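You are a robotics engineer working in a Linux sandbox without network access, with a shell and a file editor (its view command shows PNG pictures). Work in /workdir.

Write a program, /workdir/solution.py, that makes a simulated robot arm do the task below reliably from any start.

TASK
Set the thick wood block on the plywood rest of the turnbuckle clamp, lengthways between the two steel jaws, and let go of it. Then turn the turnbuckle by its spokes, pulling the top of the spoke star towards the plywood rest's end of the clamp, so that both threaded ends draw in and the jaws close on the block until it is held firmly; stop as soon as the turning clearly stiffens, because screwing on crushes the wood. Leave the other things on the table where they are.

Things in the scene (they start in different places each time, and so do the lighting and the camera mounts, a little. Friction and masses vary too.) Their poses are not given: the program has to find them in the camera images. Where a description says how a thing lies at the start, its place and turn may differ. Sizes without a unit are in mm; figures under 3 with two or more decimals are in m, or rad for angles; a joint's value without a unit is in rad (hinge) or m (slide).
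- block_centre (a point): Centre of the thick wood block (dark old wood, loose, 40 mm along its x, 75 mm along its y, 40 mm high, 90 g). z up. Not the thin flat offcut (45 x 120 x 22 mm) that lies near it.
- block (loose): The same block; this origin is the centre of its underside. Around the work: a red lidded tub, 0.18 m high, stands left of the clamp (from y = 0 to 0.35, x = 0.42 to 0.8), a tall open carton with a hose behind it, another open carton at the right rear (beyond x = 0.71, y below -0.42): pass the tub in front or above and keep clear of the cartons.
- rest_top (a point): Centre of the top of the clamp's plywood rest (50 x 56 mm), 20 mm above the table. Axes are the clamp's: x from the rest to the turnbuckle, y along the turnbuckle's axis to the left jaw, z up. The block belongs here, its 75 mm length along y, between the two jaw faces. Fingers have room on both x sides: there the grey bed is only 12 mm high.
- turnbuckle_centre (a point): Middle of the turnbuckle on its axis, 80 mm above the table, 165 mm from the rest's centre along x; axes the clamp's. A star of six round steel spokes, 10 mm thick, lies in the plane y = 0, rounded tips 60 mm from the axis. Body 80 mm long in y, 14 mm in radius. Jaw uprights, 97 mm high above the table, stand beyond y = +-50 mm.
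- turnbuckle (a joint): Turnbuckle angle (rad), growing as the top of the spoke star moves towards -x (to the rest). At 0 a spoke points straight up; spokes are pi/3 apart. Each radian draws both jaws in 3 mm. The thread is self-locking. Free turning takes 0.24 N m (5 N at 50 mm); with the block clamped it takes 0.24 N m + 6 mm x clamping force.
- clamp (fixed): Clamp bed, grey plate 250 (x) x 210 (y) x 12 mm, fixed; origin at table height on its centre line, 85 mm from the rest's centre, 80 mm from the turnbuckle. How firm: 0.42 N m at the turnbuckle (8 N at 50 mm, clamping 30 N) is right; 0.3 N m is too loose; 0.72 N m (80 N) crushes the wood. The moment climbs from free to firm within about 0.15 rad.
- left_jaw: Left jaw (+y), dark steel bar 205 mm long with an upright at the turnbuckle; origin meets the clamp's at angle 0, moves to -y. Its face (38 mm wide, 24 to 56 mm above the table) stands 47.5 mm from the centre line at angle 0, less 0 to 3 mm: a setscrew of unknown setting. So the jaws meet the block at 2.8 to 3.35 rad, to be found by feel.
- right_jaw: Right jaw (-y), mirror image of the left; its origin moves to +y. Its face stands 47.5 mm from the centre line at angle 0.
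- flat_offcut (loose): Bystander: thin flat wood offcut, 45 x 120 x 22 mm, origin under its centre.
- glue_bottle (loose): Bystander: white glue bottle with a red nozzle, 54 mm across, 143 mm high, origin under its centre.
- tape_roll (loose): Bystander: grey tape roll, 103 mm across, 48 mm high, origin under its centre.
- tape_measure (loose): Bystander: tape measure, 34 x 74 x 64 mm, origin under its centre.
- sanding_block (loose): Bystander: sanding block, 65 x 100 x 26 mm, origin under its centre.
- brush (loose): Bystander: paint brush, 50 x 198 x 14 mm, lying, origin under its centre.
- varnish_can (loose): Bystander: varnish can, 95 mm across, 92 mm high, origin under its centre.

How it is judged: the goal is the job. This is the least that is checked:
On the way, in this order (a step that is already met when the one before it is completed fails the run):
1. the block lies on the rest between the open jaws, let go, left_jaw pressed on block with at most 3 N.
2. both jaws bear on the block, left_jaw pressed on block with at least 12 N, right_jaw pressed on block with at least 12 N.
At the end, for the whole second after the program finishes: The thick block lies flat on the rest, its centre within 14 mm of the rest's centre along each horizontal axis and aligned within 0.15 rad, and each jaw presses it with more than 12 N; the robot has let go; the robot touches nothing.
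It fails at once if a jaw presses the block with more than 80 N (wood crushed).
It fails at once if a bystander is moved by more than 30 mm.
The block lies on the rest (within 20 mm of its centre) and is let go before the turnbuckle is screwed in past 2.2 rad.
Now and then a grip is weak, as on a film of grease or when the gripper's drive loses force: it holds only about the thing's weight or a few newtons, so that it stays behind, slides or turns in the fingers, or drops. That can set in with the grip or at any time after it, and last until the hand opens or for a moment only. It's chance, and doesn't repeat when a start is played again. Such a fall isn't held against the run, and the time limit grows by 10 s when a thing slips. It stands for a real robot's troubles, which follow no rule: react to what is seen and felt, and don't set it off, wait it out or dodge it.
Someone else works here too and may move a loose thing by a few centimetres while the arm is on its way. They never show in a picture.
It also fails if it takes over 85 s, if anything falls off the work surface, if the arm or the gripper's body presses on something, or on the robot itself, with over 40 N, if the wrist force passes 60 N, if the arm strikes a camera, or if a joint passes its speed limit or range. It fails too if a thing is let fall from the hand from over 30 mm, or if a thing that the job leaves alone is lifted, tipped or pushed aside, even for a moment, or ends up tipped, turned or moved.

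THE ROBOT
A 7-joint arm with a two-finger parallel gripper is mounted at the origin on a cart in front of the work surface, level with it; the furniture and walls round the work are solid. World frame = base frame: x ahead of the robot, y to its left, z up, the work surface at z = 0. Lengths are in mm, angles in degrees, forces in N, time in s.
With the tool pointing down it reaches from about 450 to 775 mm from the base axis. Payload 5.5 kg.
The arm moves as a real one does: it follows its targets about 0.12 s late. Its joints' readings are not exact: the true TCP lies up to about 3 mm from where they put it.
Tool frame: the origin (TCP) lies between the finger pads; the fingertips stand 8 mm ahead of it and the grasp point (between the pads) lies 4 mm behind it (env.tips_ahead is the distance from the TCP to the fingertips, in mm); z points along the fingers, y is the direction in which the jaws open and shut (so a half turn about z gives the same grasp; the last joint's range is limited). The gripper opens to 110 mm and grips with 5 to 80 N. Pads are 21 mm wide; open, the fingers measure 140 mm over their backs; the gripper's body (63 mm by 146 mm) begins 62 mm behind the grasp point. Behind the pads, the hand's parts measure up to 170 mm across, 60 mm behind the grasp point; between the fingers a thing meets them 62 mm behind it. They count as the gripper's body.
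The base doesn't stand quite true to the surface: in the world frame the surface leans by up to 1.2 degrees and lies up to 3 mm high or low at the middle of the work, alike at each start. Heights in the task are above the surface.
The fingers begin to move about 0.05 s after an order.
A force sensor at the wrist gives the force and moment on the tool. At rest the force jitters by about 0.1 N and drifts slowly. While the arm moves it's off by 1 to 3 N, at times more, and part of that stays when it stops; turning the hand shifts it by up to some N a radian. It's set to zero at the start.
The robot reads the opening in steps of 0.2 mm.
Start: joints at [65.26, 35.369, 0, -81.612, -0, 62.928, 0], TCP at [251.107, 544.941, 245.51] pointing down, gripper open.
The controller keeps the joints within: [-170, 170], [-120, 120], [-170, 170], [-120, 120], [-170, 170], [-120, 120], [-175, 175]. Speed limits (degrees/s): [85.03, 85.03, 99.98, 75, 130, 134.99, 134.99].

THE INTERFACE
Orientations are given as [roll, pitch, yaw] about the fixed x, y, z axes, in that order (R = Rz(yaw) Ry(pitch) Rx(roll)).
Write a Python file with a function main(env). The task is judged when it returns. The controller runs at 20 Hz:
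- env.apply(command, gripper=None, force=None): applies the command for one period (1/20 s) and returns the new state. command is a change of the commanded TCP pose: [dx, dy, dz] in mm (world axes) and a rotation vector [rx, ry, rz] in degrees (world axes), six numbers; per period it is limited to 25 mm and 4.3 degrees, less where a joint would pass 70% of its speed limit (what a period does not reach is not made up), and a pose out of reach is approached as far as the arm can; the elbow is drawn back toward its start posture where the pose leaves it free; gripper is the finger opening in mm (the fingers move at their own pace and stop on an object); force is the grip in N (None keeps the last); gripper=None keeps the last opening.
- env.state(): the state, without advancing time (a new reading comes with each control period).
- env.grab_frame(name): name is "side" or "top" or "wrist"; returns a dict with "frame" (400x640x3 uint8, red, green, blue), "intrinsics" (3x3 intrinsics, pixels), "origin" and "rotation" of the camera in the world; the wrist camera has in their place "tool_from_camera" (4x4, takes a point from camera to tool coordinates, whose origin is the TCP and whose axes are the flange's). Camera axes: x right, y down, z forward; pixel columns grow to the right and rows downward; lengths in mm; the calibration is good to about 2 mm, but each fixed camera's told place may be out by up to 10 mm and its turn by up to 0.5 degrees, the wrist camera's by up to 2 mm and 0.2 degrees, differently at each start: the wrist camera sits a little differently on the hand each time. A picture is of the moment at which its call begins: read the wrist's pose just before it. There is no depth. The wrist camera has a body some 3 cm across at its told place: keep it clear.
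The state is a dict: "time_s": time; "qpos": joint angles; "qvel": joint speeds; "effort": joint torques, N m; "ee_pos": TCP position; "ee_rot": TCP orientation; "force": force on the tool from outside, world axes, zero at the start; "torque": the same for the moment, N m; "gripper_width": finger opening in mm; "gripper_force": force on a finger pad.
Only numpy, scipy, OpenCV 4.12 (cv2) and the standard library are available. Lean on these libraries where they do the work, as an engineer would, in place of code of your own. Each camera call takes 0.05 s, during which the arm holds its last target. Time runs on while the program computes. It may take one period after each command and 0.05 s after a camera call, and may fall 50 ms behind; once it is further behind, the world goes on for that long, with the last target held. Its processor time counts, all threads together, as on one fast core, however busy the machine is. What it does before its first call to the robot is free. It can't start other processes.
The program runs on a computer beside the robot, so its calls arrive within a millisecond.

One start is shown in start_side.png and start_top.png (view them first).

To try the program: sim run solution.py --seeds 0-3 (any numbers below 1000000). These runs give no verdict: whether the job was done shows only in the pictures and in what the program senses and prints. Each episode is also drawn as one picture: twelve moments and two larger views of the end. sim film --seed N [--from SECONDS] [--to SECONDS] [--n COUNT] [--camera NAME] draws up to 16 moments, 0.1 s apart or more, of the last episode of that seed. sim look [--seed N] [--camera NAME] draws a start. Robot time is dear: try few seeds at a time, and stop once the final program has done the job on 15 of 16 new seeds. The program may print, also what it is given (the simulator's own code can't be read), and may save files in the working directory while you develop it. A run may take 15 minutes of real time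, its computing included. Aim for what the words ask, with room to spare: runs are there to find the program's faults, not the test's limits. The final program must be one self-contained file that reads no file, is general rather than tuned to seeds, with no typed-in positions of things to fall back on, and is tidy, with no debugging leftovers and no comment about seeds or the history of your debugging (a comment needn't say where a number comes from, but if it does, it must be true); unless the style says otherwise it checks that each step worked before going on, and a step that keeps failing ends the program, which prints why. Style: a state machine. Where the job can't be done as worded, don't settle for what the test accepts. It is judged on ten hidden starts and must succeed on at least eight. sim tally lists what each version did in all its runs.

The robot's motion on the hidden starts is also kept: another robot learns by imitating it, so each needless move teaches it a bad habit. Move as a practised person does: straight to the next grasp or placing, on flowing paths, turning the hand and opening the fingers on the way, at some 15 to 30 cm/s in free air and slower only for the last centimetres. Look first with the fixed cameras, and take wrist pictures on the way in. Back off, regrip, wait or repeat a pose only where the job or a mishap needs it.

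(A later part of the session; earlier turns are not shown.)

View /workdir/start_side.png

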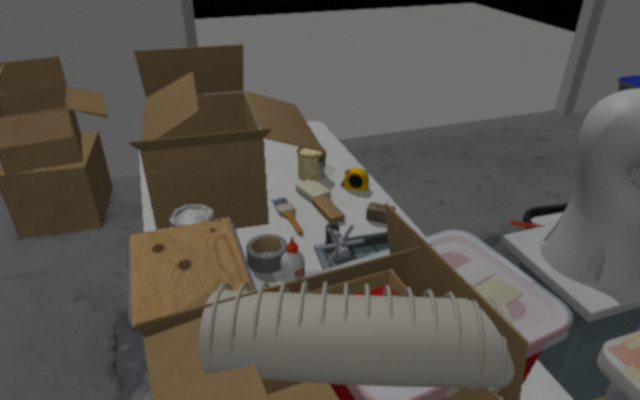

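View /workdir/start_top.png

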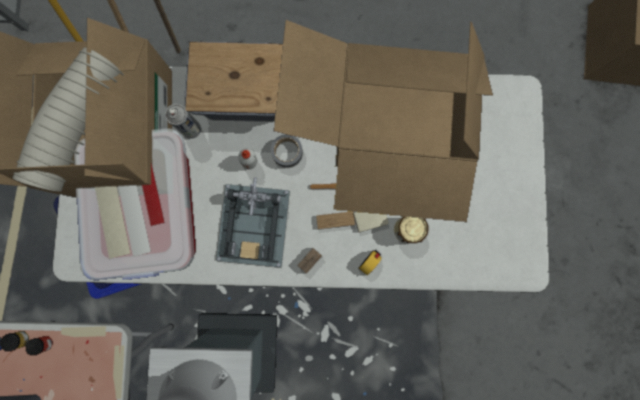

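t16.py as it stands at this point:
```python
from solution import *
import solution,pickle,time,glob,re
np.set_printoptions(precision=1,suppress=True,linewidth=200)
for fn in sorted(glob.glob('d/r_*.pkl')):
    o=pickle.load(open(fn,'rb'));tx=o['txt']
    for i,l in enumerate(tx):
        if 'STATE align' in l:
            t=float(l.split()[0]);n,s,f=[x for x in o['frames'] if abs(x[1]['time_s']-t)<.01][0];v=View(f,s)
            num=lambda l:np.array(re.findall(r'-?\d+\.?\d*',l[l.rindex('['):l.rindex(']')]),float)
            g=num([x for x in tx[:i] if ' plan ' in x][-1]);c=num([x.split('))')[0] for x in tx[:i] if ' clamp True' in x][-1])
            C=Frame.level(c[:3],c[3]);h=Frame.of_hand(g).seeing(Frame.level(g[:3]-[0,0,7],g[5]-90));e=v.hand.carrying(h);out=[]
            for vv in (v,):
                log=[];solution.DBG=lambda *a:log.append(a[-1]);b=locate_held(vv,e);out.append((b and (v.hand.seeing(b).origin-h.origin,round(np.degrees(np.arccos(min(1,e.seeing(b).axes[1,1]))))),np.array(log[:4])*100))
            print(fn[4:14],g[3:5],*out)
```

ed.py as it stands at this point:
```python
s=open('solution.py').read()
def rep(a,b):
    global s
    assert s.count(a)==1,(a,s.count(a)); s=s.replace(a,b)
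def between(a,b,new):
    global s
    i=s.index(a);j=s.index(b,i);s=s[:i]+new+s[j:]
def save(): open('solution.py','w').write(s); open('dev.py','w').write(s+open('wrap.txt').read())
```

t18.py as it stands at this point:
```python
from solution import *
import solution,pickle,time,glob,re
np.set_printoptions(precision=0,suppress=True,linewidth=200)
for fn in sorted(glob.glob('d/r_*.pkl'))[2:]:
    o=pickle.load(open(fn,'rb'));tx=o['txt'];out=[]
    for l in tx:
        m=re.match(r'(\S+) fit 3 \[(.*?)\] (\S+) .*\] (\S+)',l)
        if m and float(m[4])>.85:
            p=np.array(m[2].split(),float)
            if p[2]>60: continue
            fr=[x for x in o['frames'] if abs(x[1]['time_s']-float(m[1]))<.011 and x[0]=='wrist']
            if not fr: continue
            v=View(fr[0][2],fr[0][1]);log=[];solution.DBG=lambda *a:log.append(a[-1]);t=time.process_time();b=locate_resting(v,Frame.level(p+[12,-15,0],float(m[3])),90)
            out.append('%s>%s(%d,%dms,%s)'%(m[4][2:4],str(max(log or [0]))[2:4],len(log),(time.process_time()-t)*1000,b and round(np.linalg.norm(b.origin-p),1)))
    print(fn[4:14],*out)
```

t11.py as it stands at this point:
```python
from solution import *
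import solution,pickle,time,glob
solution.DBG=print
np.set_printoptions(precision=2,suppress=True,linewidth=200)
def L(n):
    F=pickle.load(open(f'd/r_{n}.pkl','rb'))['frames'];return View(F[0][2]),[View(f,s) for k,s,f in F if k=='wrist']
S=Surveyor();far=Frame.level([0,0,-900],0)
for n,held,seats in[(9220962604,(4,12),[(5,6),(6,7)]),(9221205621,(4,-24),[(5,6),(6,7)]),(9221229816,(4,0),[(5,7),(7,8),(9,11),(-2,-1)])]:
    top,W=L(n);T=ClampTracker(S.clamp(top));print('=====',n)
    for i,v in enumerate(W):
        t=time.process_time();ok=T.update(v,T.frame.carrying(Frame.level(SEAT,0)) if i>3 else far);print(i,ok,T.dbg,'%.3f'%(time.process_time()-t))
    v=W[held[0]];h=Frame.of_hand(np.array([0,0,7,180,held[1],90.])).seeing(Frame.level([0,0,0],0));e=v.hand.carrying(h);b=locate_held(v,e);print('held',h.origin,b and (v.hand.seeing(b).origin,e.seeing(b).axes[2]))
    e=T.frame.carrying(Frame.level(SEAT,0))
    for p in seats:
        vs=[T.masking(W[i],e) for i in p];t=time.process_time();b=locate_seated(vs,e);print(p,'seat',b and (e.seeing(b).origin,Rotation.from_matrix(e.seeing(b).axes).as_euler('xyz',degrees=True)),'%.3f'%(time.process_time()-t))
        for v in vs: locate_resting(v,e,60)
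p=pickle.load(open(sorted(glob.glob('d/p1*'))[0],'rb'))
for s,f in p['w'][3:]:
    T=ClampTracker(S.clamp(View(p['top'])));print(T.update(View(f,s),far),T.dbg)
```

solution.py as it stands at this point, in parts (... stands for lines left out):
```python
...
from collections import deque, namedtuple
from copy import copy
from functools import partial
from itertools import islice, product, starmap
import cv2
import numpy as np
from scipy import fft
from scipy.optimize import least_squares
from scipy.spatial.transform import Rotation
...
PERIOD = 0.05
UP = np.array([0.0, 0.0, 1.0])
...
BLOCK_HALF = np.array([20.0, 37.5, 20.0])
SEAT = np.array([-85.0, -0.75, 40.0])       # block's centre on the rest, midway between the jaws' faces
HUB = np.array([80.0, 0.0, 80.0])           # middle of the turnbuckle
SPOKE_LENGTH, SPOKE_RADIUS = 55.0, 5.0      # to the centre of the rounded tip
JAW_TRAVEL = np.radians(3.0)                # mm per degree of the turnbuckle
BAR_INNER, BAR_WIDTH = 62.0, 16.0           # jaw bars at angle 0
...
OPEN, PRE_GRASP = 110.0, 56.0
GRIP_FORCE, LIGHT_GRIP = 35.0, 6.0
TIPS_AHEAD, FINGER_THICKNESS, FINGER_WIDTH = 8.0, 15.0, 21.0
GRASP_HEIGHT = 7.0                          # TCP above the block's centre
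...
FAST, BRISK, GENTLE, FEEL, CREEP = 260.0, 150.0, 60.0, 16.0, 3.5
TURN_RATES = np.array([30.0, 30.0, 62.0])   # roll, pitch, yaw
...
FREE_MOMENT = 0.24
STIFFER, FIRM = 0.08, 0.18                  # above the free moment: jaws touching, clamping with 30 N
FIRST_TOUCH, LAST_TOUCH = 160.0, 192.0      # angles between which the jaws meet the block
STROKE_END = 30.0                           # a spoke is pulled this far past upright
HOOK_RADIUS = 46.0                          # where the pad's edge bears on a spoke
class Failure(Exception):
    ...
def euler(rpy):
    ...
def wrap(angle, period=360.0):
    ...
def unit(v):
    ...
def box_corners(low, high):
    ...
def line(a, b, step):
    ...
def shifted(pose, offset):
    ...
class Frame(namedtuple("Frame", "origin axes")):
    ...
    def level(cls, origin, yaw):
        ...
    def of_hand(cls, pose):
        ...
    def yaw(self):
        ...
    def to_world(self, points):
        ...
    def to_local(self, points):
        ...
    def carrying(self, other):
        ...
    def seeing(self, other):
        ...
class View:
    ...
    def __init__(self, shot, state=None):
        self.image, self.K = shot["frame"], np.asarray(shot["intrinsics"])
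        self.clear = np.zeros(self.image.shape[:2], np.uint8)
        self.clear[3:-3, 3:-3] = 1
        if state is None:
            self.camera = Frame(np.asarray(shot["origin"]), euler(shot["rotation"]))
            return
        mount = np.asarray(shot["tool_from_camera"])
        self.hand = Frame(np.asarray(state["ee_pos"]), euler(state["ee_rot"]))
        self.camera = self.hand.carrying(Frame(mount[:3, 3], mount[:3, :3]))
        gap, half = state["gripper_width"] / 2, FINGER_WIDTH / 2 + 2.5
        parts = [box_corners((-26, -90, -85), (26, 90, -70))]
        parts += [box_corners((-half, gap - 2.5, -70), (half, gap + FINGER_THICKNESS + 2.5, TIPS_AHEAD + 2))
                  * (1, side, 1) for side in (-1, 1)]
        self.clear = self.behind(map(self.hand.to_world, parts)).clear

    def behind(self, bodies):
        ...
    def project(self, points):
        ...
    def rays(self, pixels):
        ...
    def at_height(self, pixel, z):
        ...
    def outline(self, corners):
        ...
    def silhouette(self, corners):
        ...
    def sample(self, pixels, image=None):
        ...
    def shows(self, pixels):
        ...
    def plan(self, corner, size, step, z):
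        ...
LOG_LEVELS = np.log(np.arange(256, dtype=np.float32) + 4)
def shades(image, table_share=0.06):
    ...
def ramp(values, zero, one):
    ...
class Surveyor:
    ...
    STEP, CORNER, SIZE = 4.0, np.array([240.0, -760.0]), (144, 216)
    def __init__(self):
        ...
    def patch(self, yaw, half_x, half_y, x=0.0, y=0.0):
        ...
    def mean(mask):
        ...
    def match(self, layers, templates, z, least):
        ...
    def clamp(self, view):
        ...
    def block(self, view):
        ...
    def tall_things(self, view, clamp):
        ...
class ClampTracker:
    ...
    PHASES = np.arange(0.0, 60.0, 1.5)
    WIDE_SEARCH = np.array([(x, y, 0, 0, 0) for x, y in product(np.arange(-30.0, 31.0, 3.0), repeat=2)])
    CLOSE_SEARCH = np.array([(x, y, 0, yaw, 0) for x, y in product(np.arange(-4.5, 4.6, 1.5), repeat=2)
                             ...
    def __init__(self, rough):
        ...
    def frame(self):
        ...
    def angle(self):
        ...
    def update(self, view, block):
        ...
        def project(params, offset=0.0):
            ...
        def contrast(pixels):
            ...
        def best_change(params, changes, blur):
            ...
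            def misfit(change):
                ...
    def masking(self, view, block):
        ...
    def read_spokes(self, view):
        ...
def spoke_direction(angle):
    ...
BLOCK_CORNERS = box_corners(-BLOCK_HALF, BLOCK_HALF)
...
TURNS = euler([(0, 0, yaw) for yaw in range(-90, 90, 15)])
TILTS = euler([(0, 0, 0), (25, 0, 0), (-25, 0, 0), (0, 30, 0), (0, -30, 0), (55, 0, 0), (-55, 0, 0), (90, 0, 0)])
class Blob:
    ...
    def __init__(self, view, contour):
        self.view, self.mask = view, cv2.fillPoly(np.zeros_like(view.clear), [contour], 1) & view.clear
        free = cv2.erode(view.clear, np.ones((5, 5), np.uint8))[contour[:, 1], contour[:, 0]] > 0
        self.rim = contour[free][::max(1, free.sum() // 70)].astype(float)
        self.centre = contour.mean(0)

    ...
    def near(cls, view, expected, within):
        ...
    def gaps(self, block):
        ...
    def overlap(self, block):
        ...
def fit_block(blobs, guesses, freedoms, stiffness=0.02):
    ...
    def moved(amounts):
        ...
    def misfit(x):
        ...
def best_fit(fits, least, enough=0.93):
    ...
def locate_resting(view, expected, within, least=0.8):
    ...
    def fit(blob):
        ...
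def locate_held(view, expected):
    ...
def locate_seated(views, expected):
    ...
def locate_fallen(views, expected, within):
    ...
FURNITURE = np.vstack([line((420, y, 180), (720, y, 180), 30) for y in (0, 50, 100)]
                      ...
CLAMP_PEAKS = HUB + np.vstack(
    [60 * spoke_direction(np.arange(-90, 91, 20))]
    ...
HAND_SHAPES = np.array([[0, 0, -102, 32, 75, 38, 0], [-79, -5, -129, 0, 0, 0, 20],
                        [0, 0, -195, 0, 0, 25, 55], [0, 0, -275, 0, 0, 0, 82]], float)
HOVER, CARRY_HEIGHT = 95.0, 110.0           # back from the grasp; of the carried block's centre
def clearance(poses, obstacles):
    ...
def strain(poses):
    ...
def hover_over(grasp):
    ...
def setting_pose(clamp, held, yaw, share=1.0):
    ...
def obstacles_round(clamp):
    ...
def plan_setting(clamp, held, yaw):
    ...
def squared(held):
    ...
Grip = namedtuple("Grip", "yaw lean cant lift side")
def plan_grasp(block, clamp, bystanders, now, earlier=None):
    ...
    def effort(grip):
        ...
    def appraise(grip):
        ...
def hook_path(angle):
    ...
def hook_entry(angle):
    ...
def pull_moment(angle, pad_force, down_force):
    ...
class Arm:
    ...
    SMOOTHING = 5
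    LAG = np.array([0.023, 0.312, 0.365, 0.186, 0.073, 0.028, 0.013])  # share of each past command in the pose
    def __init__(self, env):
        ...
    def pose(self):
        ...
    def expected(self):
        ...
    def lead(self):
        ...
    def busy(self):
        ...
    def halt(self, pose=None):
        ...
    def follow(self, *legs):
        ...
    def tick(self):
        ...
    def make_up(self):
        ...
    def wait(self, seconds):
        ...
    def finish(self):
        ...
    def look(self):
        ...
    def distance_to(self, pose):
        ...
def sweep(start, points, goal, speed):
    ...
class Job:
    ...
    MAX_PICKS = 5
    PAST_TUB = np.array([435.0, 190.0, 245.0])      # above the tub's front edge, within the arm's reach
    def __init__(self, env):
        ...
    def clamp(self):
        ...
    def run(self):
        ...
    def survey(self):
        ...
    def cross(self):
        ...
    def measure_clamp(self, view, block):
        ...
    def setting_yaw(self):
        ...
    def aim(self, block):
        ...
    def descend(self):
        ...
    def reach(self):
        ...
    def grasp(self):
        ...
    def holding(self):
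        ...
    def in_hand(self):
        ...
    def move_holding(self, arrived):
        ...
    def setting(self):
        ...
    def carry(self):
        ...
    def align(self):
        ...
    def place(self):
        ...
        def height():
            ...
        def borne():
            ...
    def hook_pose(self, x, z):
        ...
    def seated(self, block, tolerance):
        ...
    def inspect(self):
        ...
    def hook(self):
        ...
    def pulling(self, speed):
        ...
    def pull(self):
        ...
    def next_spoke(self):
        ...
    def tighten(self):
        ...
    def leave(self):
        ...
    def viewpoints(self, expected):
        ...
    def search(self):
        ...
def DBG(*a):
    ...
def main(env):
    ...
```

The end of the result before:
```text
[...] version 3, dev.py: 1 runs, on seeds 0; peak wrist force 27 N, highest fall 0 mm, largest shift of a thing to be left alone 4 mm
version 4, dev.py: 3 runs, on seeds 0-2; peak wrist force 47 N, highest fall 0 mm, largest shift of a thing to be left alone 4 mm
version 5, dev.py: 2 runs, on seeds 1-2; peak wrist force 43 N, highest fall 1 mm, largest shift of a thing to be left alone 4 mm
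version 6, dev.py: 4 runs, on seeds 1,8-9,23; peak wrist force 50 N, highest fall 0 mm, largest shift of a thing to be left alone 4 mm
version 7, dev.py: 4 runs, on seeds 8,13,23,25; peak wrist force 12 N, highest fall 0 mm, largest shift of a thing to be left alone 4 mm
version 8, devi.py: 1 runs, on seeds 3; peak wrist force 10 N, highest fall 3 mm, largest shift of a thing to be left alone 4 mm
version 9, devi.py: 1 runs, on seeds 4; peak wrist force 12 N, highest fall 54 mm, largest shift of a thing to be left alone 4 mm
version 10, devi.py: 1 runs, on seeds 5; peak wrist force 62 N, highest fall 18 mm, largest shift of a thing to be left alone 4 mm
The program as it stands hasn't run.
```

```bash
cd /workdir && cat -n solution.py | sed -n '794,830p;1098,1160p'
```

```bash
cd /workdir && python3 t16.py; cp solution.py bak1.py; python3 - <<'E'
from ed import *
rep("np.ones((5, 5), np.uint8))[contour","np.ones((11, 11), np.uint8))[contour")
save()
E
echo; python3 t16.py; python3 t18.py
```

```text
   794	    @property
   795	    def clamp(self):
   796	        return self.tracker.frame
   797	
   798	    def run(self):
   799	        state = self.survey
   800	        while state is not None:
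   801	            DBG("STATE", state.__name__)
   802	            state = state()
   803	
   804	    def survey(self):
   805	        for _ in range(3):
   806	            view = View(self.env.grab_frame("top"))
   807	            clamp, self.block = self.surveyor.clamp(view), self.surveyor.block(view)
   808	            if clamp is not None and self.block is not None:
   809	                self.tracker, self.bystanders = ClampTracker(clamp), self.surveyor.tall_things(view, clamp)
   810	                DBG(clamp.origin, clamp.yaw, self.block.origin, self.block.yaw)
   811	                return self.cross
   812	        raise Failure("the top camera does not show the " + ("clamp" if clamp is None else "block"))
   813	
   814	    def cross(self):
   815	        """Pass the tub towards the block, measuring the clamp while going over it."""
   816	        arm = self.arm
   817	        self.aim(self.block)
   818	        x, y, _ = rough = self.clamp.origin
   819	        over_clamp = np.array([np.clip(x - 50, 460, 520), min(y, -130), 215.0])
   820	        arm.follow(*sweep(arm.lead, [self.PAST_TUB, over_clamp], hover_over(self.grasp_pose), FAST))
   821	        for mark in (y + 10, y - 50):
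   822	            while arm.busy and Frame.of_hand(arm.pose).to_world((-30, 0, 200))[1] > mark:
   823	                arm.tick()
   824	            self.measure_clamp(arm.look(), self.block)
   825	            if self.tracker.fixes:
   826	                break
   827	        # The top camera is out by about as much for the other things as for the clamp.
   828	        self.bystanders = self.bystanders + self.clamp.origin - rough
   829	        self.block = Frame(self.block.origin + self.clamp.origin - rough, self.block.axes)
   830	        return self.reach
  1098	        angle = self.turned + self.spoke
  1099	        if angle < FIRST_TOUCH - 10:
  1100	            raise Failure(f"the turnbuckle stiffened at {angle:.0f} degrees, before the jaws can have met the block")
  1101	        if not self.seated(locate_resting(self.tracker.masking(arm.look(), self.block), self.block, 60), 14):
  1102	            raise Failure("the block is no longer seen squarely between the jaws")
  1103	        print(f"Block clamped; the turnbuckle stands at {angle:.0f} degrees.")
  1104	        return None
  1105	
  1106	    def viewpoints(self, expected):
  1107	        """Poses above and to either side of a place, drawn towards the rest as far as the furniture needs."""
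  1108	        now, seat = self.arm.lead, self.clamp.to_world(SEAT)
  1109	        sideways = euler([0, 0, now[5]])[:, 1]
  1110	        for place in np.linspace(expected.origin[:2], seat[:2], 6):
  1111	            over = np.r_[max(place[0], 450), place[1], self.clamp.origin[2] + 175, 180, 0, now[5]]
  1112	            poses = np.array([shifted(over, offset) for offset in (-35 * sideways, 35 * sideways, 60 * UP)])
  1113	            at_fingers = poses - np.r_[70 * UP, 0, 0, 0]
  1114	            if clearance(np.vstack([np.linspace(now, poses[0], 4)[1:], poses, at_fingers]), FURNITURE).min() > 15:
  1115	                break
  1116	        return poses
  1117	
  1118	    def search(self):
  1119	        """Let go and find the block again, wherever and however it lies."""
  1120	        arm = self.arm
  1121	        table = self.clamp.origin[2]
  1122	        expected = Frame.level([*self.block.origin[:2], table + BLOCK_HALF[2]], self.block.yaw)
  1123	        arm.opening = max(arm.opening, PRE_GRASP)
  1124	        if arm.state["gripper_force"] > 0 and arm.state["gripper_width"] > 5:
  1125	            arm.wait(0.2)
  1126	        axis = euler(arm.lead[3:])[:, 2]
  1127	        arm.follow((shifted(arm.lead, max(table + 100 - arm.lead[2], 15) * axis / axis[2]), BRISK))
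  1128	        arm.finish()
  1129	        arm.opening = OPEN
  1130	        views = [arm.look()]
  1131	        block = locate_resting(views[0], expected, 120, least=0.87)
  1132	        if block is not None and (np.abs(self.clamp.to_local(block.to_world(BLOCK_CORNERS))[:, :2]) < (125, 105)).all(1).any():
  1133	            block = None        # on the clamp, so not at the table's height
  1134	        if block is None:
  1135	            for pose in self.viewpoints(expected):
  1136	                arm.follow((pose, FAST))
  1137	                arm.finish()
  1138	                views.append(arm.look())
  1139	                block = locate_fallen([self.tracker.masking(view, expected) for view in views[-2:]], expected, 200)
  1140	                if block is not None:
  1141	                    break
  1142	            else:
  1143	                raise Failure("the block is lost")
  1144	        self.grip = None
  1145	        self.aim(block)
  1146	        self.descend()
  1147	        return self.reach
  1148	
  1149	
  1150	def DBG(*a):
  1151	    pass
  1152	
  1153	
  1154	def main(env):
  1155	    try:
  1156	        Job(env).run()
  1157	    except Failure as failure:
  1158	        print("Stopped:", failure)
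```

```text
9221497293 [180.   0.] ((array([0.4, 1.9, 0.9]), 0), array([98.9]))
9221618063 [180.   0.] ((array([-0.7, -0.4, -1.9]), 0), array([98.8]))
9221877634 [180. -16.] ((array([1.1, 0.4, 0.2]), 0), array([99.]))
9221949184 [180.   0.] ((array([ 0.5,  1.1, -1.4]), 0), array([82.9, 98.8]))
9222021256 [192.  34.] ((array([-1.4, -0.2, -0.2]), 0), array([99.]))
9222084967 [180.  16.] ((array([-0.1,  1.5, -1.7]), 0), array([98.7]))
9222254662 [180.   8.] ((array([-0.5,  0.2, -1. ]), 0), array([99.4]))
9222325062 [180.   0.] (None, array([91.6, 91.5, 80.3, 89.6]))
9222369440 [180.   0.] (None, array([80.6, 71.5, 76.8, 84.5]))

9221497293 [180.   0.] ((array([0.4, 2. , 1. ]), 0), array([98.9]))
9221618063 [180.   0.] ((array([-0.7, -0.4, -1.8]), 0), array([98.8]))
9221877634 [180. -16.] ((array([ 1.1,  0.4, -0.1]), 0), array([98.9]))
9221949184 [180.   0.] ((array([ 0.5,  1.1, -1.5]), 0), array([82.8, 98.5]))
9222021256 [192.  34.] ((array([-1.3, -0.3,  0.3]), 0), array([98.7]))
9222084967 [180.  16.] ((array([-0.1,  1.5, -1.8]), 0), array([98.7]))
9222254662 [180.   8.] ((array([-0.5,  0.2, -1. ]), 0), array([99.4]))
9222325062 [180.   0.] (None, array([91.6, 92. , 80.7, 96.8]))
9222369440 [180.   0.] (None, array([80.6, 69.4, 76.5, 83.9]))
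9220962604
9221205621 92>94(1,34ms,0.3) 95>96(1,24ms,0.1) 96>97(1,22ms,0.1) 89>89(4,84ms,0.2) 90>9(4,85ms,1.1)
9221229816 96>95(1,26ms,0.2) 96>96(1,26ms,0.1) 96>95(1,21ms,0.1) 86>87(3,55ms,2.1) 95>95(1,22ms,1.7) 97>95(1,25ms,1.8) 86>87(4,84ms,0.1) 93>92(4,68ms,1.6) 97>93(1,38ms,1.0) 88>91(3,83ms,0.1)
9221497293 96>95(1,21ms,0.2) 97>96(1,17ms,0.1) 96>95(1,16ms,0.1) 90>90(5,95ms,0.6)
9221535131 97>97(1,28ms,0.0) 97>96(1,30ms,0.2) 98>96(1,29ms,0.0)
9221618063 92>91(3,50ms,0.4) 94>93(1,16ms,0.1) 98>97(1,15ms,0.0) 91>90(3,50ms,0.6)
9221677830
9221877634 97>97(1,33ms,0.0) 97>97(1,33ms,0.0) 98>96(1,39ms,0.1) 91>90(4,123ms,2.4) 87>90(4,91ms,1.4)
9221949184 92>93(1,34ms,0.1) 90>93(1,27ms,1.6) 95>95(1,29ms,0.1) 97>96(1,28ms,0.0) 88>91(5,106ms,2.5) 85>91(5,145ms,1.7) 88>91(5,129ms,2.8)
9222021256 90>91(3,113ms,0.1) 95>95(1,28ms,0.2) 97>97(1,36ms,0.1) 91>90(4,101ms,0.7) 88>90(4,108ms,1.2) 87>90(4,97ms,1.4) 86>90(4,86ms,2.7)
9222084967 97>97(1,33ms,0.1) 98>98(1,31ms,0.0) 99>99(1,35ms,0.0) 92>91(5,140ms,0.2) 89>91(5,65ms,0.8) 90>91(5,66ms,1.1) 90>91(5,58ms,1.9)
9222254662 96>96(1,16ms,0.1) 98>98(1,13ms,0.1) 99>99(1,14ms,0.1) 98>98(1,12ms,0.0) 98>96(1,15ms,0.1) 92>92(5,64ms,1.6) 87>92(5,57ms,1.9) 93>92(5,57ms,1.8)
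9222325062 91>91(3,46ms,0.3) 95>94(1,14ms,0.1) 96>96(1,16ms,0.1) 94>93(1,14ms,0.1) 94>93(1,23ms,0.1) 97>97(1,24ms,0.0) 91>90(4,102ms,0.4) 86>90(4,107ms,1.0)
9222369440 96>96(1,27ms,0.1) 96>95(1,28ms,0.1) 97>97(1,25ms,0.0)
```

```bash
cd /workdir && cat d/r_9222325062.txt | grep -v '^[0-9.]* M' | head -70; cat > t19.py <<'E'
from solution import *
import solution,pickle,re,sys
np.set_printoptions(precision=1,suppress=True,linewidth=200)
ims=[]
for fn in sys.argv[1:]:
    o=pickle.load(open('d/r_%s.pkl'%fn,'rb'));tx=o['txt']
    for i,l in enumerate(tx):
        if 'STATE align' in l:
            t=float(l.split()[0]);n,s,f=[x for x in o['frames'] if abs(x[1]['time_s']-t)<.01][0];v=View(f,s)
            num=lambda l:np.array(re.findall(r'-?\d+\.?\d*',l[l.rindex('['):l.rindex(']')]),float)
            g=num([x for x in tx[:i] if ' plan ' in x][-1])
            h=Frame.of_hand(g).seeing(Frame.level(g[:3]-[0,0,7],g[5]-90));e=v.hand.carrying(h)
            blob=next(Blob.near(v,e,50)); b,ov=fit_block([blob],[e],np.c_[v.hand.axes.T, np.zeros((3, 3))],.1)
            print(v.hand.seeing(b).origin,h.origin,ov,blob.overlap(e),s['gripper_width'])
            im=cv2.resize(v.image[...,::-1],None,fx=2,fy=2).copy()
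            for B,c in ((e,(0,255,0)),(b,(0,0,255))): cv2.polylines(im,[(v.outline(B.to_world(BLOCK_CORNERS))*2).astype(np.int32)],True,c,1)
            for p in blob.rim: cv2.circle(im,tuple((p*2).astype(int)),2,(255,255,0),-1)
            ims.append(im[200:,200:1100])
cv2.imwrite('m.png',np.vstack(ims))
E
python3 t19.py 9222325062 9222369440
```

View /workdir/m.png

```text
0.00 STATE survey
0.00 [ 560. -140.    0.] -12.0 [ 572. -360.   20.] 157.5
0.00 STATE cross
0.00 plan [ 572.  -360.    27.   180.   -16.   247.5] 270 14
3.20 clamp True ([260, 220, 84, 109], array([ 569.9, -140.7,   -2.6,  -10.7,    2.5])) 43.5 44 [47.]
3.20 STATE reach
3.65 fit 3 [ 582.5 -366.6   17.4] 160.0 [0. 0. 1.] 0.915
3.65 fit 3 [ 581.8 -374.2   17.4] 163.2 [0. 0. 1.] 0.769
3.75 plan [ 582.5 -366.6   24.4  180.   -16.   250. ] 270 19
4.05 fit 3 [ 582.3 -365.3   17.4] 159.2 [0. 0. 1.] 0.951
4.15 plan [ 582.3 -365.3   24.4  180.   -16.   249.2] 270 19
4.45 fit 3 [ 582.1 -365.7   17.4] 159.1 [0. 0. 1.] 0.966
4.55 plan [ 582.1 -365.7   24.4  180.   -16.   249.1] 270 19
4.55 STATE grasp
5.60 grip 39.93 34.98559355735779 [-0.42  2.46  6.  ]
5.60 STATE carry
6.25 INJECT [ 579.71 -327.22   99.02]
6.65 STATE search
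6.90 fit 3 [ 498.6 -280.2   17.4] 146.2 [0. 0. 1.] 0.699
6.90 fit 3 [ 502.2 -285.4   17.4] 156.5 [0. 0. 1.] 0.408
6.90 fit 3 [ 470.1 -352.2   17.4] 164.5 [0. 0. 1.] 0.323
6.90 fit 3 [ 501.2 -278.1   17.4] 153.2 [0. 0. 1.] 0.545
6.90 fit 3 [ 498.8 -280.8   17.4] 143.8 [0. 0. 1.] 0.944
6.90 plan [ 498.8 -280.8   24.4  180.     0.   233.8] 270 29
6.90 STATE reach
6.95 fit 3 [ 498.7 -280.7   17.4] 143.5 [0. 0. 1.] 0.94
7.05 plan [ 498.7 -280.7   24.4  180.     0.   233.5] 270 29
7.80 fit 3 [ 499.3 -280.    17.4] 142.7 [0. 0. 1.] 0.978
7.90 plan [ 499.3 -280.    24.4  180.     0.   232.7] 270 29
7.90 STATE grasp
8.90 grip 39.93 34.98504459857941 [-2.85  1.81 11.82]
8.90 STATE carry
10.10 STATE align
10.10 fit 3 [ 484.6 -136.5   74.9] 168.2 [ 0. -0.  1.] 0.916
10.10 fit 3 [ 478.9 -155.5   50. ] 168.2 [ 0. -0.  1.] 0.823
10.10 fit 3 [ 486.4 -132.    80.2] 168.2 [ 0. -0.  1.] 0.909
10.10 fit 4 [ 489.2 -118.7   98.4] 168.2 [ 0. -1. -0.] 0.96
10.10 fit 4 [ 486.  -132.6   77.8] 168.2 [0.   0.25 0.97] 0.932
10.10 fit 4 [ 486.6 -131.3   96.7] 168.2 [ 0.   -0.51  0.86] 0.971
10.10 fit 4 [ 484.5 -136.7   80.4] 168.2 [0.   0.66 0.75] 0.903
10.10 fit 4 [ 486.6 -131.3   96.7] 168.2 [ 0.   -0.51  0.86] 0.971
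10.10 fit 4 [ 489.9 -116.8  102.7] 168.2 [ 0.    1.   -0.05] 0.946
10.10 fit 4 [ 485.6 -138.9   94.2] 168.2 [ 0.   -0.65  0.76] 0.956
10.10 fit 4 [ 481.7 -151.    54.7] 168.2 [0.   0.3  0.95] 0.861
10.10 fit 4 [ 485.6 -138.9   94.2] 168.2 [ 0.   -0.65  0.76] 0.956
10.10 fit 4 [ 481.2 -152.    53.2] 168.2 [0.   0.29 0.96] 0.864
10.10 fit 4 [ 492.3 -127.3  113.2] 168.2 [ 0.   -0.81  0.58] 0.892
10.10 fit 4 [ 486.6 -124.1   96.3] 168.2 [ 0.    0.98 -0.22] 0.924
10.10 fit 4 [ 489.4 -118.6   95.2] 168.2 [ 0.   -0.99 -0.13] 0.928
10.10 fit 4 [ 486.5 -131.6   86.7] 168.2 [ 0.   -0.3   0.95] 0.929
10.10 fit 4 [ 486.7 -130.8   94. ] 168.2 [ 0.   -0.44  0.9 ] 0.943
10.10 fit 4 [ 486.6 -131.7   86.5] 168.2 [0.   0.65 0.76] 0.898
10.10 fit 4 [ 488.2 -127.3  104.6] 168.2 [ 0.   -0.56  0.83] 0.925
10.10 fit 4 [ 489.5 -117.3   98.6] 168.2 [0.   1.   0.07] 0.937
10.48 clamp True ([184, 155, 64, 75], array([ 570. , -140.6,   -1.9,  -10.7,    2.5])) 43.5 44 [47. 47.]
10.48 STATE place
10.48 setting [ 487.3 -122.6   53.4  180.   -20.2  259.3] [-0.2  0.4  9.5]
12.03 placed [-0.  -0.   0.9 -0.  -0.   0. ] [ 0.67 -0.26  3.87]
12.18 STATE inspect
13.53 clamp True ([204, 162, 62, 81], array([ 569.4, -139.7,   -2.3,  -11. ,    2.5])) 45.0 45 [47. 47. 48.]
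13.53 fit 5 [ 486.5 -124.9   38.5] -10.5 [-0.   -0.02  1.  ] 0.956
13.53 seat [ 0.7 -0.4  0.8] 0.5 -0.02
13.53 STATE hook
13.98 STATE pull
14.98 STATE next_spoke
14.98 STATE hook
15.93 STATE pull
17.18 STATE next_spoke
17.18 STATE hook
18.13 STATE pull
[ 5.8  0.6 31.9] [-0. -0.  7.] 0.9163424124513618 0.9391872956562354 39.93
[20.3 -3.9 60.2] [ 0. -0.  7.] 0.8057438678663873 0.634196359907716 45.98
```

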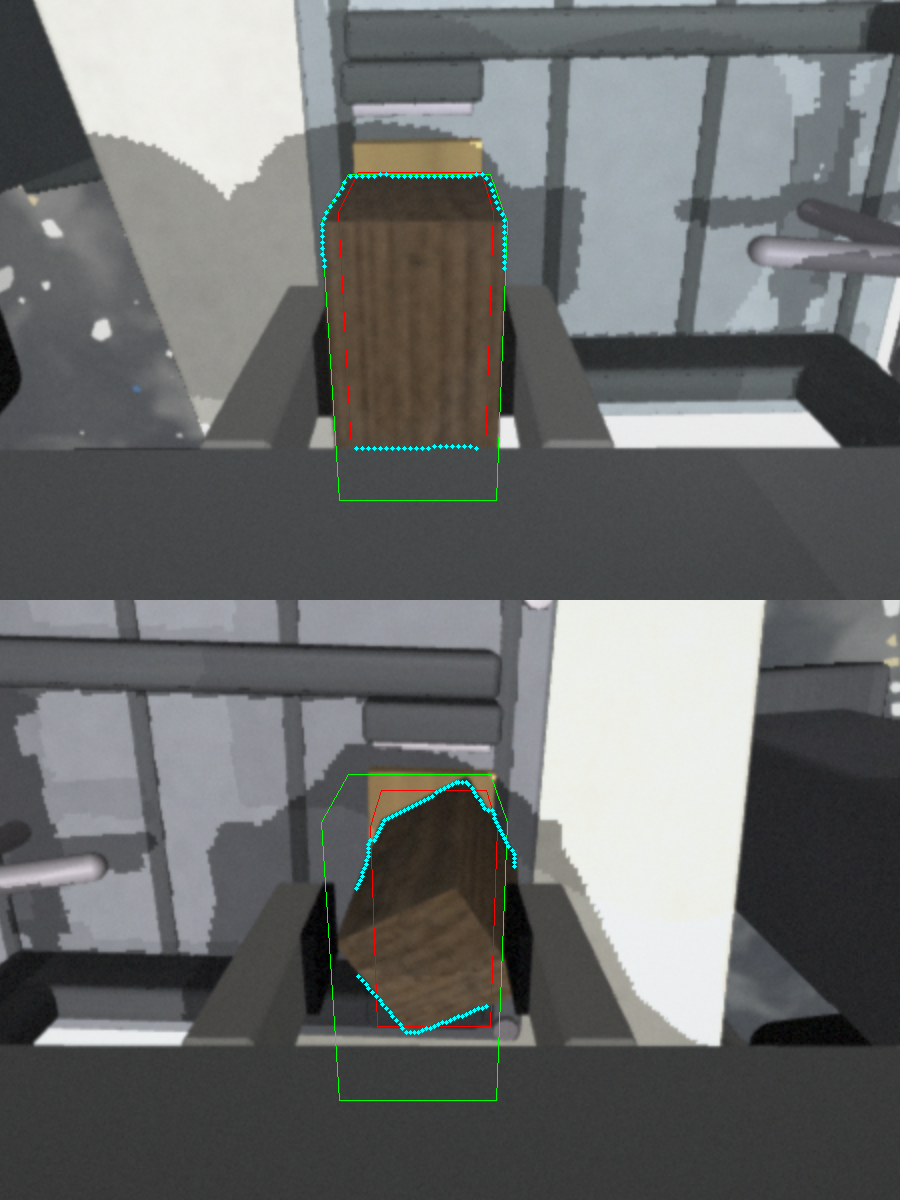

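```bash
cd /workdir && cat > t20.py <<'E'
from solution import *
import pickle,glob
np.set_printoptions(precision=1,suppress=True,linewidth=200)
for fn in sorted(glob.glob('d/r_*.pkl')):
    o=pickle.load(open(fn,'rb'))
    fr=[x for x in o['frames'] if x[0]=='wrist']
    if not fr: continue
    v=View(fr[0][2],fr[0][1])
    st=np.array([f['frame'].astype(float).mean(2) for _,_,f in fr])
    g=np.abs(np.diff(st,axis=1)).mean(0)[:,200:440].mean(1)
    r=280+g[280:].argmax()+.5
    ray=v.rays(np.array([320,r]))@v.hand.axes; c=v.hand.to_local(v.camera.origin)
    print(fn[4:14],r,np.where(v.clear[200:,320]==0)[0][0]+200,c,[ (c+ray*(z-c[2])/ray[2])[0].round(1) for z in (-66,-70,-85)])
E
python3 t20.py
```

```text
9220520390 334.5 330 [ -78.7   -4.8 -129. ] [np.float64(-21.0), np.float64(-24.6), np.float64(-38.4)]
9220945048 332.5 330 [ -78.7   -4.8 -129. ] [np.float64(-21.6), np.float64(-25.3), np.float64(-38.8)]
9220962604 334.5 330 [ -78.7   -4.8 -129. ] [np.float64(-21.0), np.float64(-24.6), np.float64(-38.4)]
9221205621 333.5 330 [ -78.7   -4.8 -129. ] [np.float64(-21.3), np.float64(-24.9), np.float64(-38.6)]
9221229816 332.5 330 [ -78.7   -4.8 -129. ] [np.float64(-21.6), np.float64(-25.3), np.float64(-38.8)]
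9221497293 332.5 330 [ -78.7   -4.8 -129. ] [np.float64(-21.6), np.float64(-25.3), np.float64(-38.8)]
9221535131 334.5 330 [ -78.7   -4.8 -129. ] [np.float64(-21.0), np.float64(-24.6), np.float64(-38.4)]
9221618063 331.5 330 [ -78.7   -4.8 -129. ] [np.float64(-22.0), np.float64(-25.6), np.float64(-39.1)]
9221677830 331.5 330 [ -78.7   -4.8 -129. ] [np.float64(-22.0), np.float64(-25.6), np.float64(-39.1)]
9221877634 334.5 330 [ -78.7   -4.8 -129. ] [np.float64(-21.0), np.float64(-24.6), np.float64(-38.4)]
9221949184 331.5 330 [ -78.7   -4.8 -129. ] [np.float64(-22.0), np.float64(-25.6), np.float64(-39.1)]
9222021256 332.5 330 [ -78.7   -4.8 -129. ] [np.float64(-21.6), np.float64(-25.3), np.float64(-38.8)]
9222084967 332.5 330 [ -78.7   -4.8 -129. ] [np.float64(-21.6), np.float64(-25.3), np.float64(-38.8)]
9222254662 330.5 330 [ -78.7   -4.8 -129. ] [np.float64(-22.3), np.float64(-25.9), np.float64(-39.3)]
9222325062 323.5 330 [ -78.7   -4.8 -129. ] [np.float64(-24.6), np.float64(-28.0), np.float64(-40.9)]
9222369440 322.5 330 [ -78.7   -4.8 -129. ] [np.float64(-24.9), np.float64(-28.3), np.float64(-41.1)]
```

```bash
cd /workdir && python3 - <<'E'
from ed import *
rep("np.ones((11, 11), np.uint8))[contour","np.ones((7, 7), np.uint8))[contour")
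rep("box_corners((-26, -90, -85), (26, 90, -70))","box_corners((-30, -90, -85), (30, 90, -70))")
save()
E
python3 t20.py | head -1; python3 t16.py; python3 t18.py; python3 t11.py 2>&1 | tail -30
```

```text
9220520390 334.5 316 [ -78.7   -4.8 -129. ] [np.float64(-21.0), np.float64(-24.6), np.float64(-38.4)]
9221497293 [180.   0.] ((array([0.5, 2. , 0.9]), 0), array([98.7]))
9221618063 [180.   0.] ((array([-0.7, -0.4, -1.8]), 0), array([98.7]))
9221877634 [180. -16.] ((array([1.1, 0.4, 0.1]), 0), array([98.9]))
9221949184 [180.   0.] ((array([ 0.5,  1.1, -1.4]), 0), array([81.3, 98.7]))
9222021256 [192.  34.] ((array([-1.2, -0.3,  0.6]), 0), array([99.]))
9222084967 [180.  16.] ((array([-0.1,  1.5, -1.8]), 0), array([98.5]))
9222254662 [180.   8.] ((array([-0.5,  0.2, -1. ]), 0), array([99.3]))
9222325062 [180.   0.] ((array([0.1, 0.3, 0.6]), 0), array([98.4]))
9222369440 [180.   0.] (None, array([80.2, 69.1, 76.6, 84.7]))
9220962604
9221205621 92>94(1,27ms,0.3) 95>96(1,25ms,0.1) 96>97(1,19ms,0.1) 89>89(4,74ms,0.2) 90>89(4,63ms,0.4)
9221229816 96>95(1,21ms,0.2) 96>96(1,23ms,0.1) 96>95(1,28ms,0.1) 86>87(3,70ms,2.1) 95>95(1,34ms,1.7) 97>95(1,31ms,1.8) 86>87(4,72ms,0.1) 93>92(4,57ms,1.6) 97>93(1,23ms,1.0) 88>91(3,52ms,0.1)
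9221497293 96>95(1,21ms,0.2) 97>96(1,28ms,0.1) 96>95(1,35ms,0.1) 90>90(5,86ms,0.1)
9221535131 97>97(1,22ms,0.0) 97>96(1,23ms,0.2) 98>96(1,24ms,0.0)
9221618063 92>91(3,82ms,0.4) 94>93(1,18ms,0.1) 98>97(1,20ms,0.0) 91>90(3,51ms,0.4)
9221677830
9221877634 97>97(1,27ms,0.0) 97>97(1,27ms,0.0) 98>96(1,29ms,0.1) 91>89(4,92ms,2.3) 87>89(4,100ms,1.3)
9221949184 92>92(2,47ms,0.1) 90>92(2,42ms,1.6) 95>95(1,17ms,0.1) 97>96(1,20ms,0.0) 88>91(5,82ms,2.5) 85>91(5,77ms,1.7) 88>91(5,109ms,2.8)
9222021256 90>91(3,58ms,0.1) 95>95(1,16ms,0.2) 97>97(1,23ms,0.1) 91>91(4,64ms,0.4) 88>91(4,69ms,1.3) 87>91(4,61ms,1.3) 86>91(4,61ms,2.7)
9222084967 97>97(1,12ms,0.1) 98>98(1,14ms,0.0) 99>99(1,22ms,0.0) 92>92(5,78ms,0.1) 89>92(5,90ms,0.9) 90>92(5,83ms,1.1) 90>92(5,86ms,2.0)
9222254662 96>96(1,22ms,0.1) 98>98(1,18ms,0.1) 99>99(1,19ms,0.1) 98>98(1,19ms,0.1) 98>96(1,20ms,0.1) 92>92(5,74ms,1.4) 87>92(5,70ms,1.7) 93>92(5,96ms,1.6)
9222325062 91>91(3,57ms,0.0) 95>94(1,17ms,0.1) 96>96(1,19ms,0.1) 94>93(1,14ms,0.0) 94>93(1,14ms,0.1) 97>97(1,14ms,0.0) 91>90(4,65ms,0.4) 86>90(4,59ms,1.0)
9222369440 96>96(1,17ms,0.1) 96>95(1,18ms,0.1) 97>97(1,16ms,0.0)
fit 3 [ 484.6 -207.6   40. ] 11.9 [0. 0. 1.] 0.977
fit 3 [ 484.5 -208.2   40. ] 11.4 [0. 0. 1.] 0.965
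fit 5 [ 484.4 -208.3   40.3] 11.2 [-0.   -0.05  1.  ] 0.971
(7, 8) seat (array([-0.55,  0.4 ,  0.34]), array([-3.06,  0.  ,  0.16])) 0.065
fit 3 [ 484.5 -208.2   40. ] 11.4 [0. 0. 1.] 0.965
fit 3 [ 484.4 -208.5   40. ] 11.3 [0. 0. 1.] 0.968
fit 5 [ 484.5 -208.6   39.3] 11.3 [0. 0. 1.] 0.965
(9, 11) seat (array([-0.6 ,  0.07, -0.67]), array([ 0.27, -0.  ,  0.29])) 0.052
fit 3 [ 484.3 -208.    40. ] 10.9 [0. 0. 1.] 0.973
fit 3 [ 484.4 -208.5   40. ] 11.7 [0. 0. 1.] 0.968
fit 5 [ 483.5 -211.3   52.3] 11.0 [-0.   -0.48  0.88] 0.934
(-2, -1) seat (array([-2.08, -2.42, 12.33]), array([-28.63,   0.  ,   0.02])) 0.074
fit 3 [ 482.7 -214.4   40. ] 10.0 [0. 0. 1.] 0.881
fit 3 [ 482.7 -213.6   40. ] 9.7 [0. 0. 1.] 0.906
fit 3 [ 481.5 -210.6   40. ] 7.2 [0. 0. 1.] 0.905
fit 3 [ 473.4 -215.9   40. ] -7.1 [0. 0. 1.] 0.91
fit 3 [ 474.1 -215.5   40. ] -7.6 [0. 0. 1.] 0.922
fit 3 [ 472.5 -216.    40. ] -7.3 [0. 0. 1.] 0.861
fit 3 [ 475.  -215.3   40. ] -7.1 [0. 0. 1.] 0.918
True ([189, 157, 79, 63], array([ 529.4, -197.5,   -1.2,   -3.5,    2.3]))
True ([238, 207, 89, 94], array([ 529.7, -197.3,   -0.6,   -3.5,    2.7]))
True ([251, 222, 96, 100], array([ 529.9, -197.1,    0.6,   -3.6,    2.8]))
True ([257, 222, 102, 109], array([ 530.2, -197.5,    0.1,   -3.6,    2.5]))
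True ([258, 226, 100, 108], array([ 530.3, -197.8,   -0.2,   -3.7,    2.3]))
True ([251, 222, 105, 94], array([ 530.4, -198.2,    0.3,   -3.8,    2.4]))
True ([231, 200, 106, 75], array([ 530.4, -198.1,    0.6,   -3.7,    2.5]))
True ([190, 161, 80, 64], array([ 529.8, -197.4,    0.7,   -3.5,    2.5]))
True ([227, 185, 76, 81], array([ 529.2, -196.4,    0. ,   -3.6,    2.7]))
True ([181, 162, 65, 83], array([ 531. , -195. ,   -0.8,   -3.7,    2.6]))
True ([241, 209, 80, 108], array([ 531.6, -195.8,    0.1,   -3.6,    2.5]))
```

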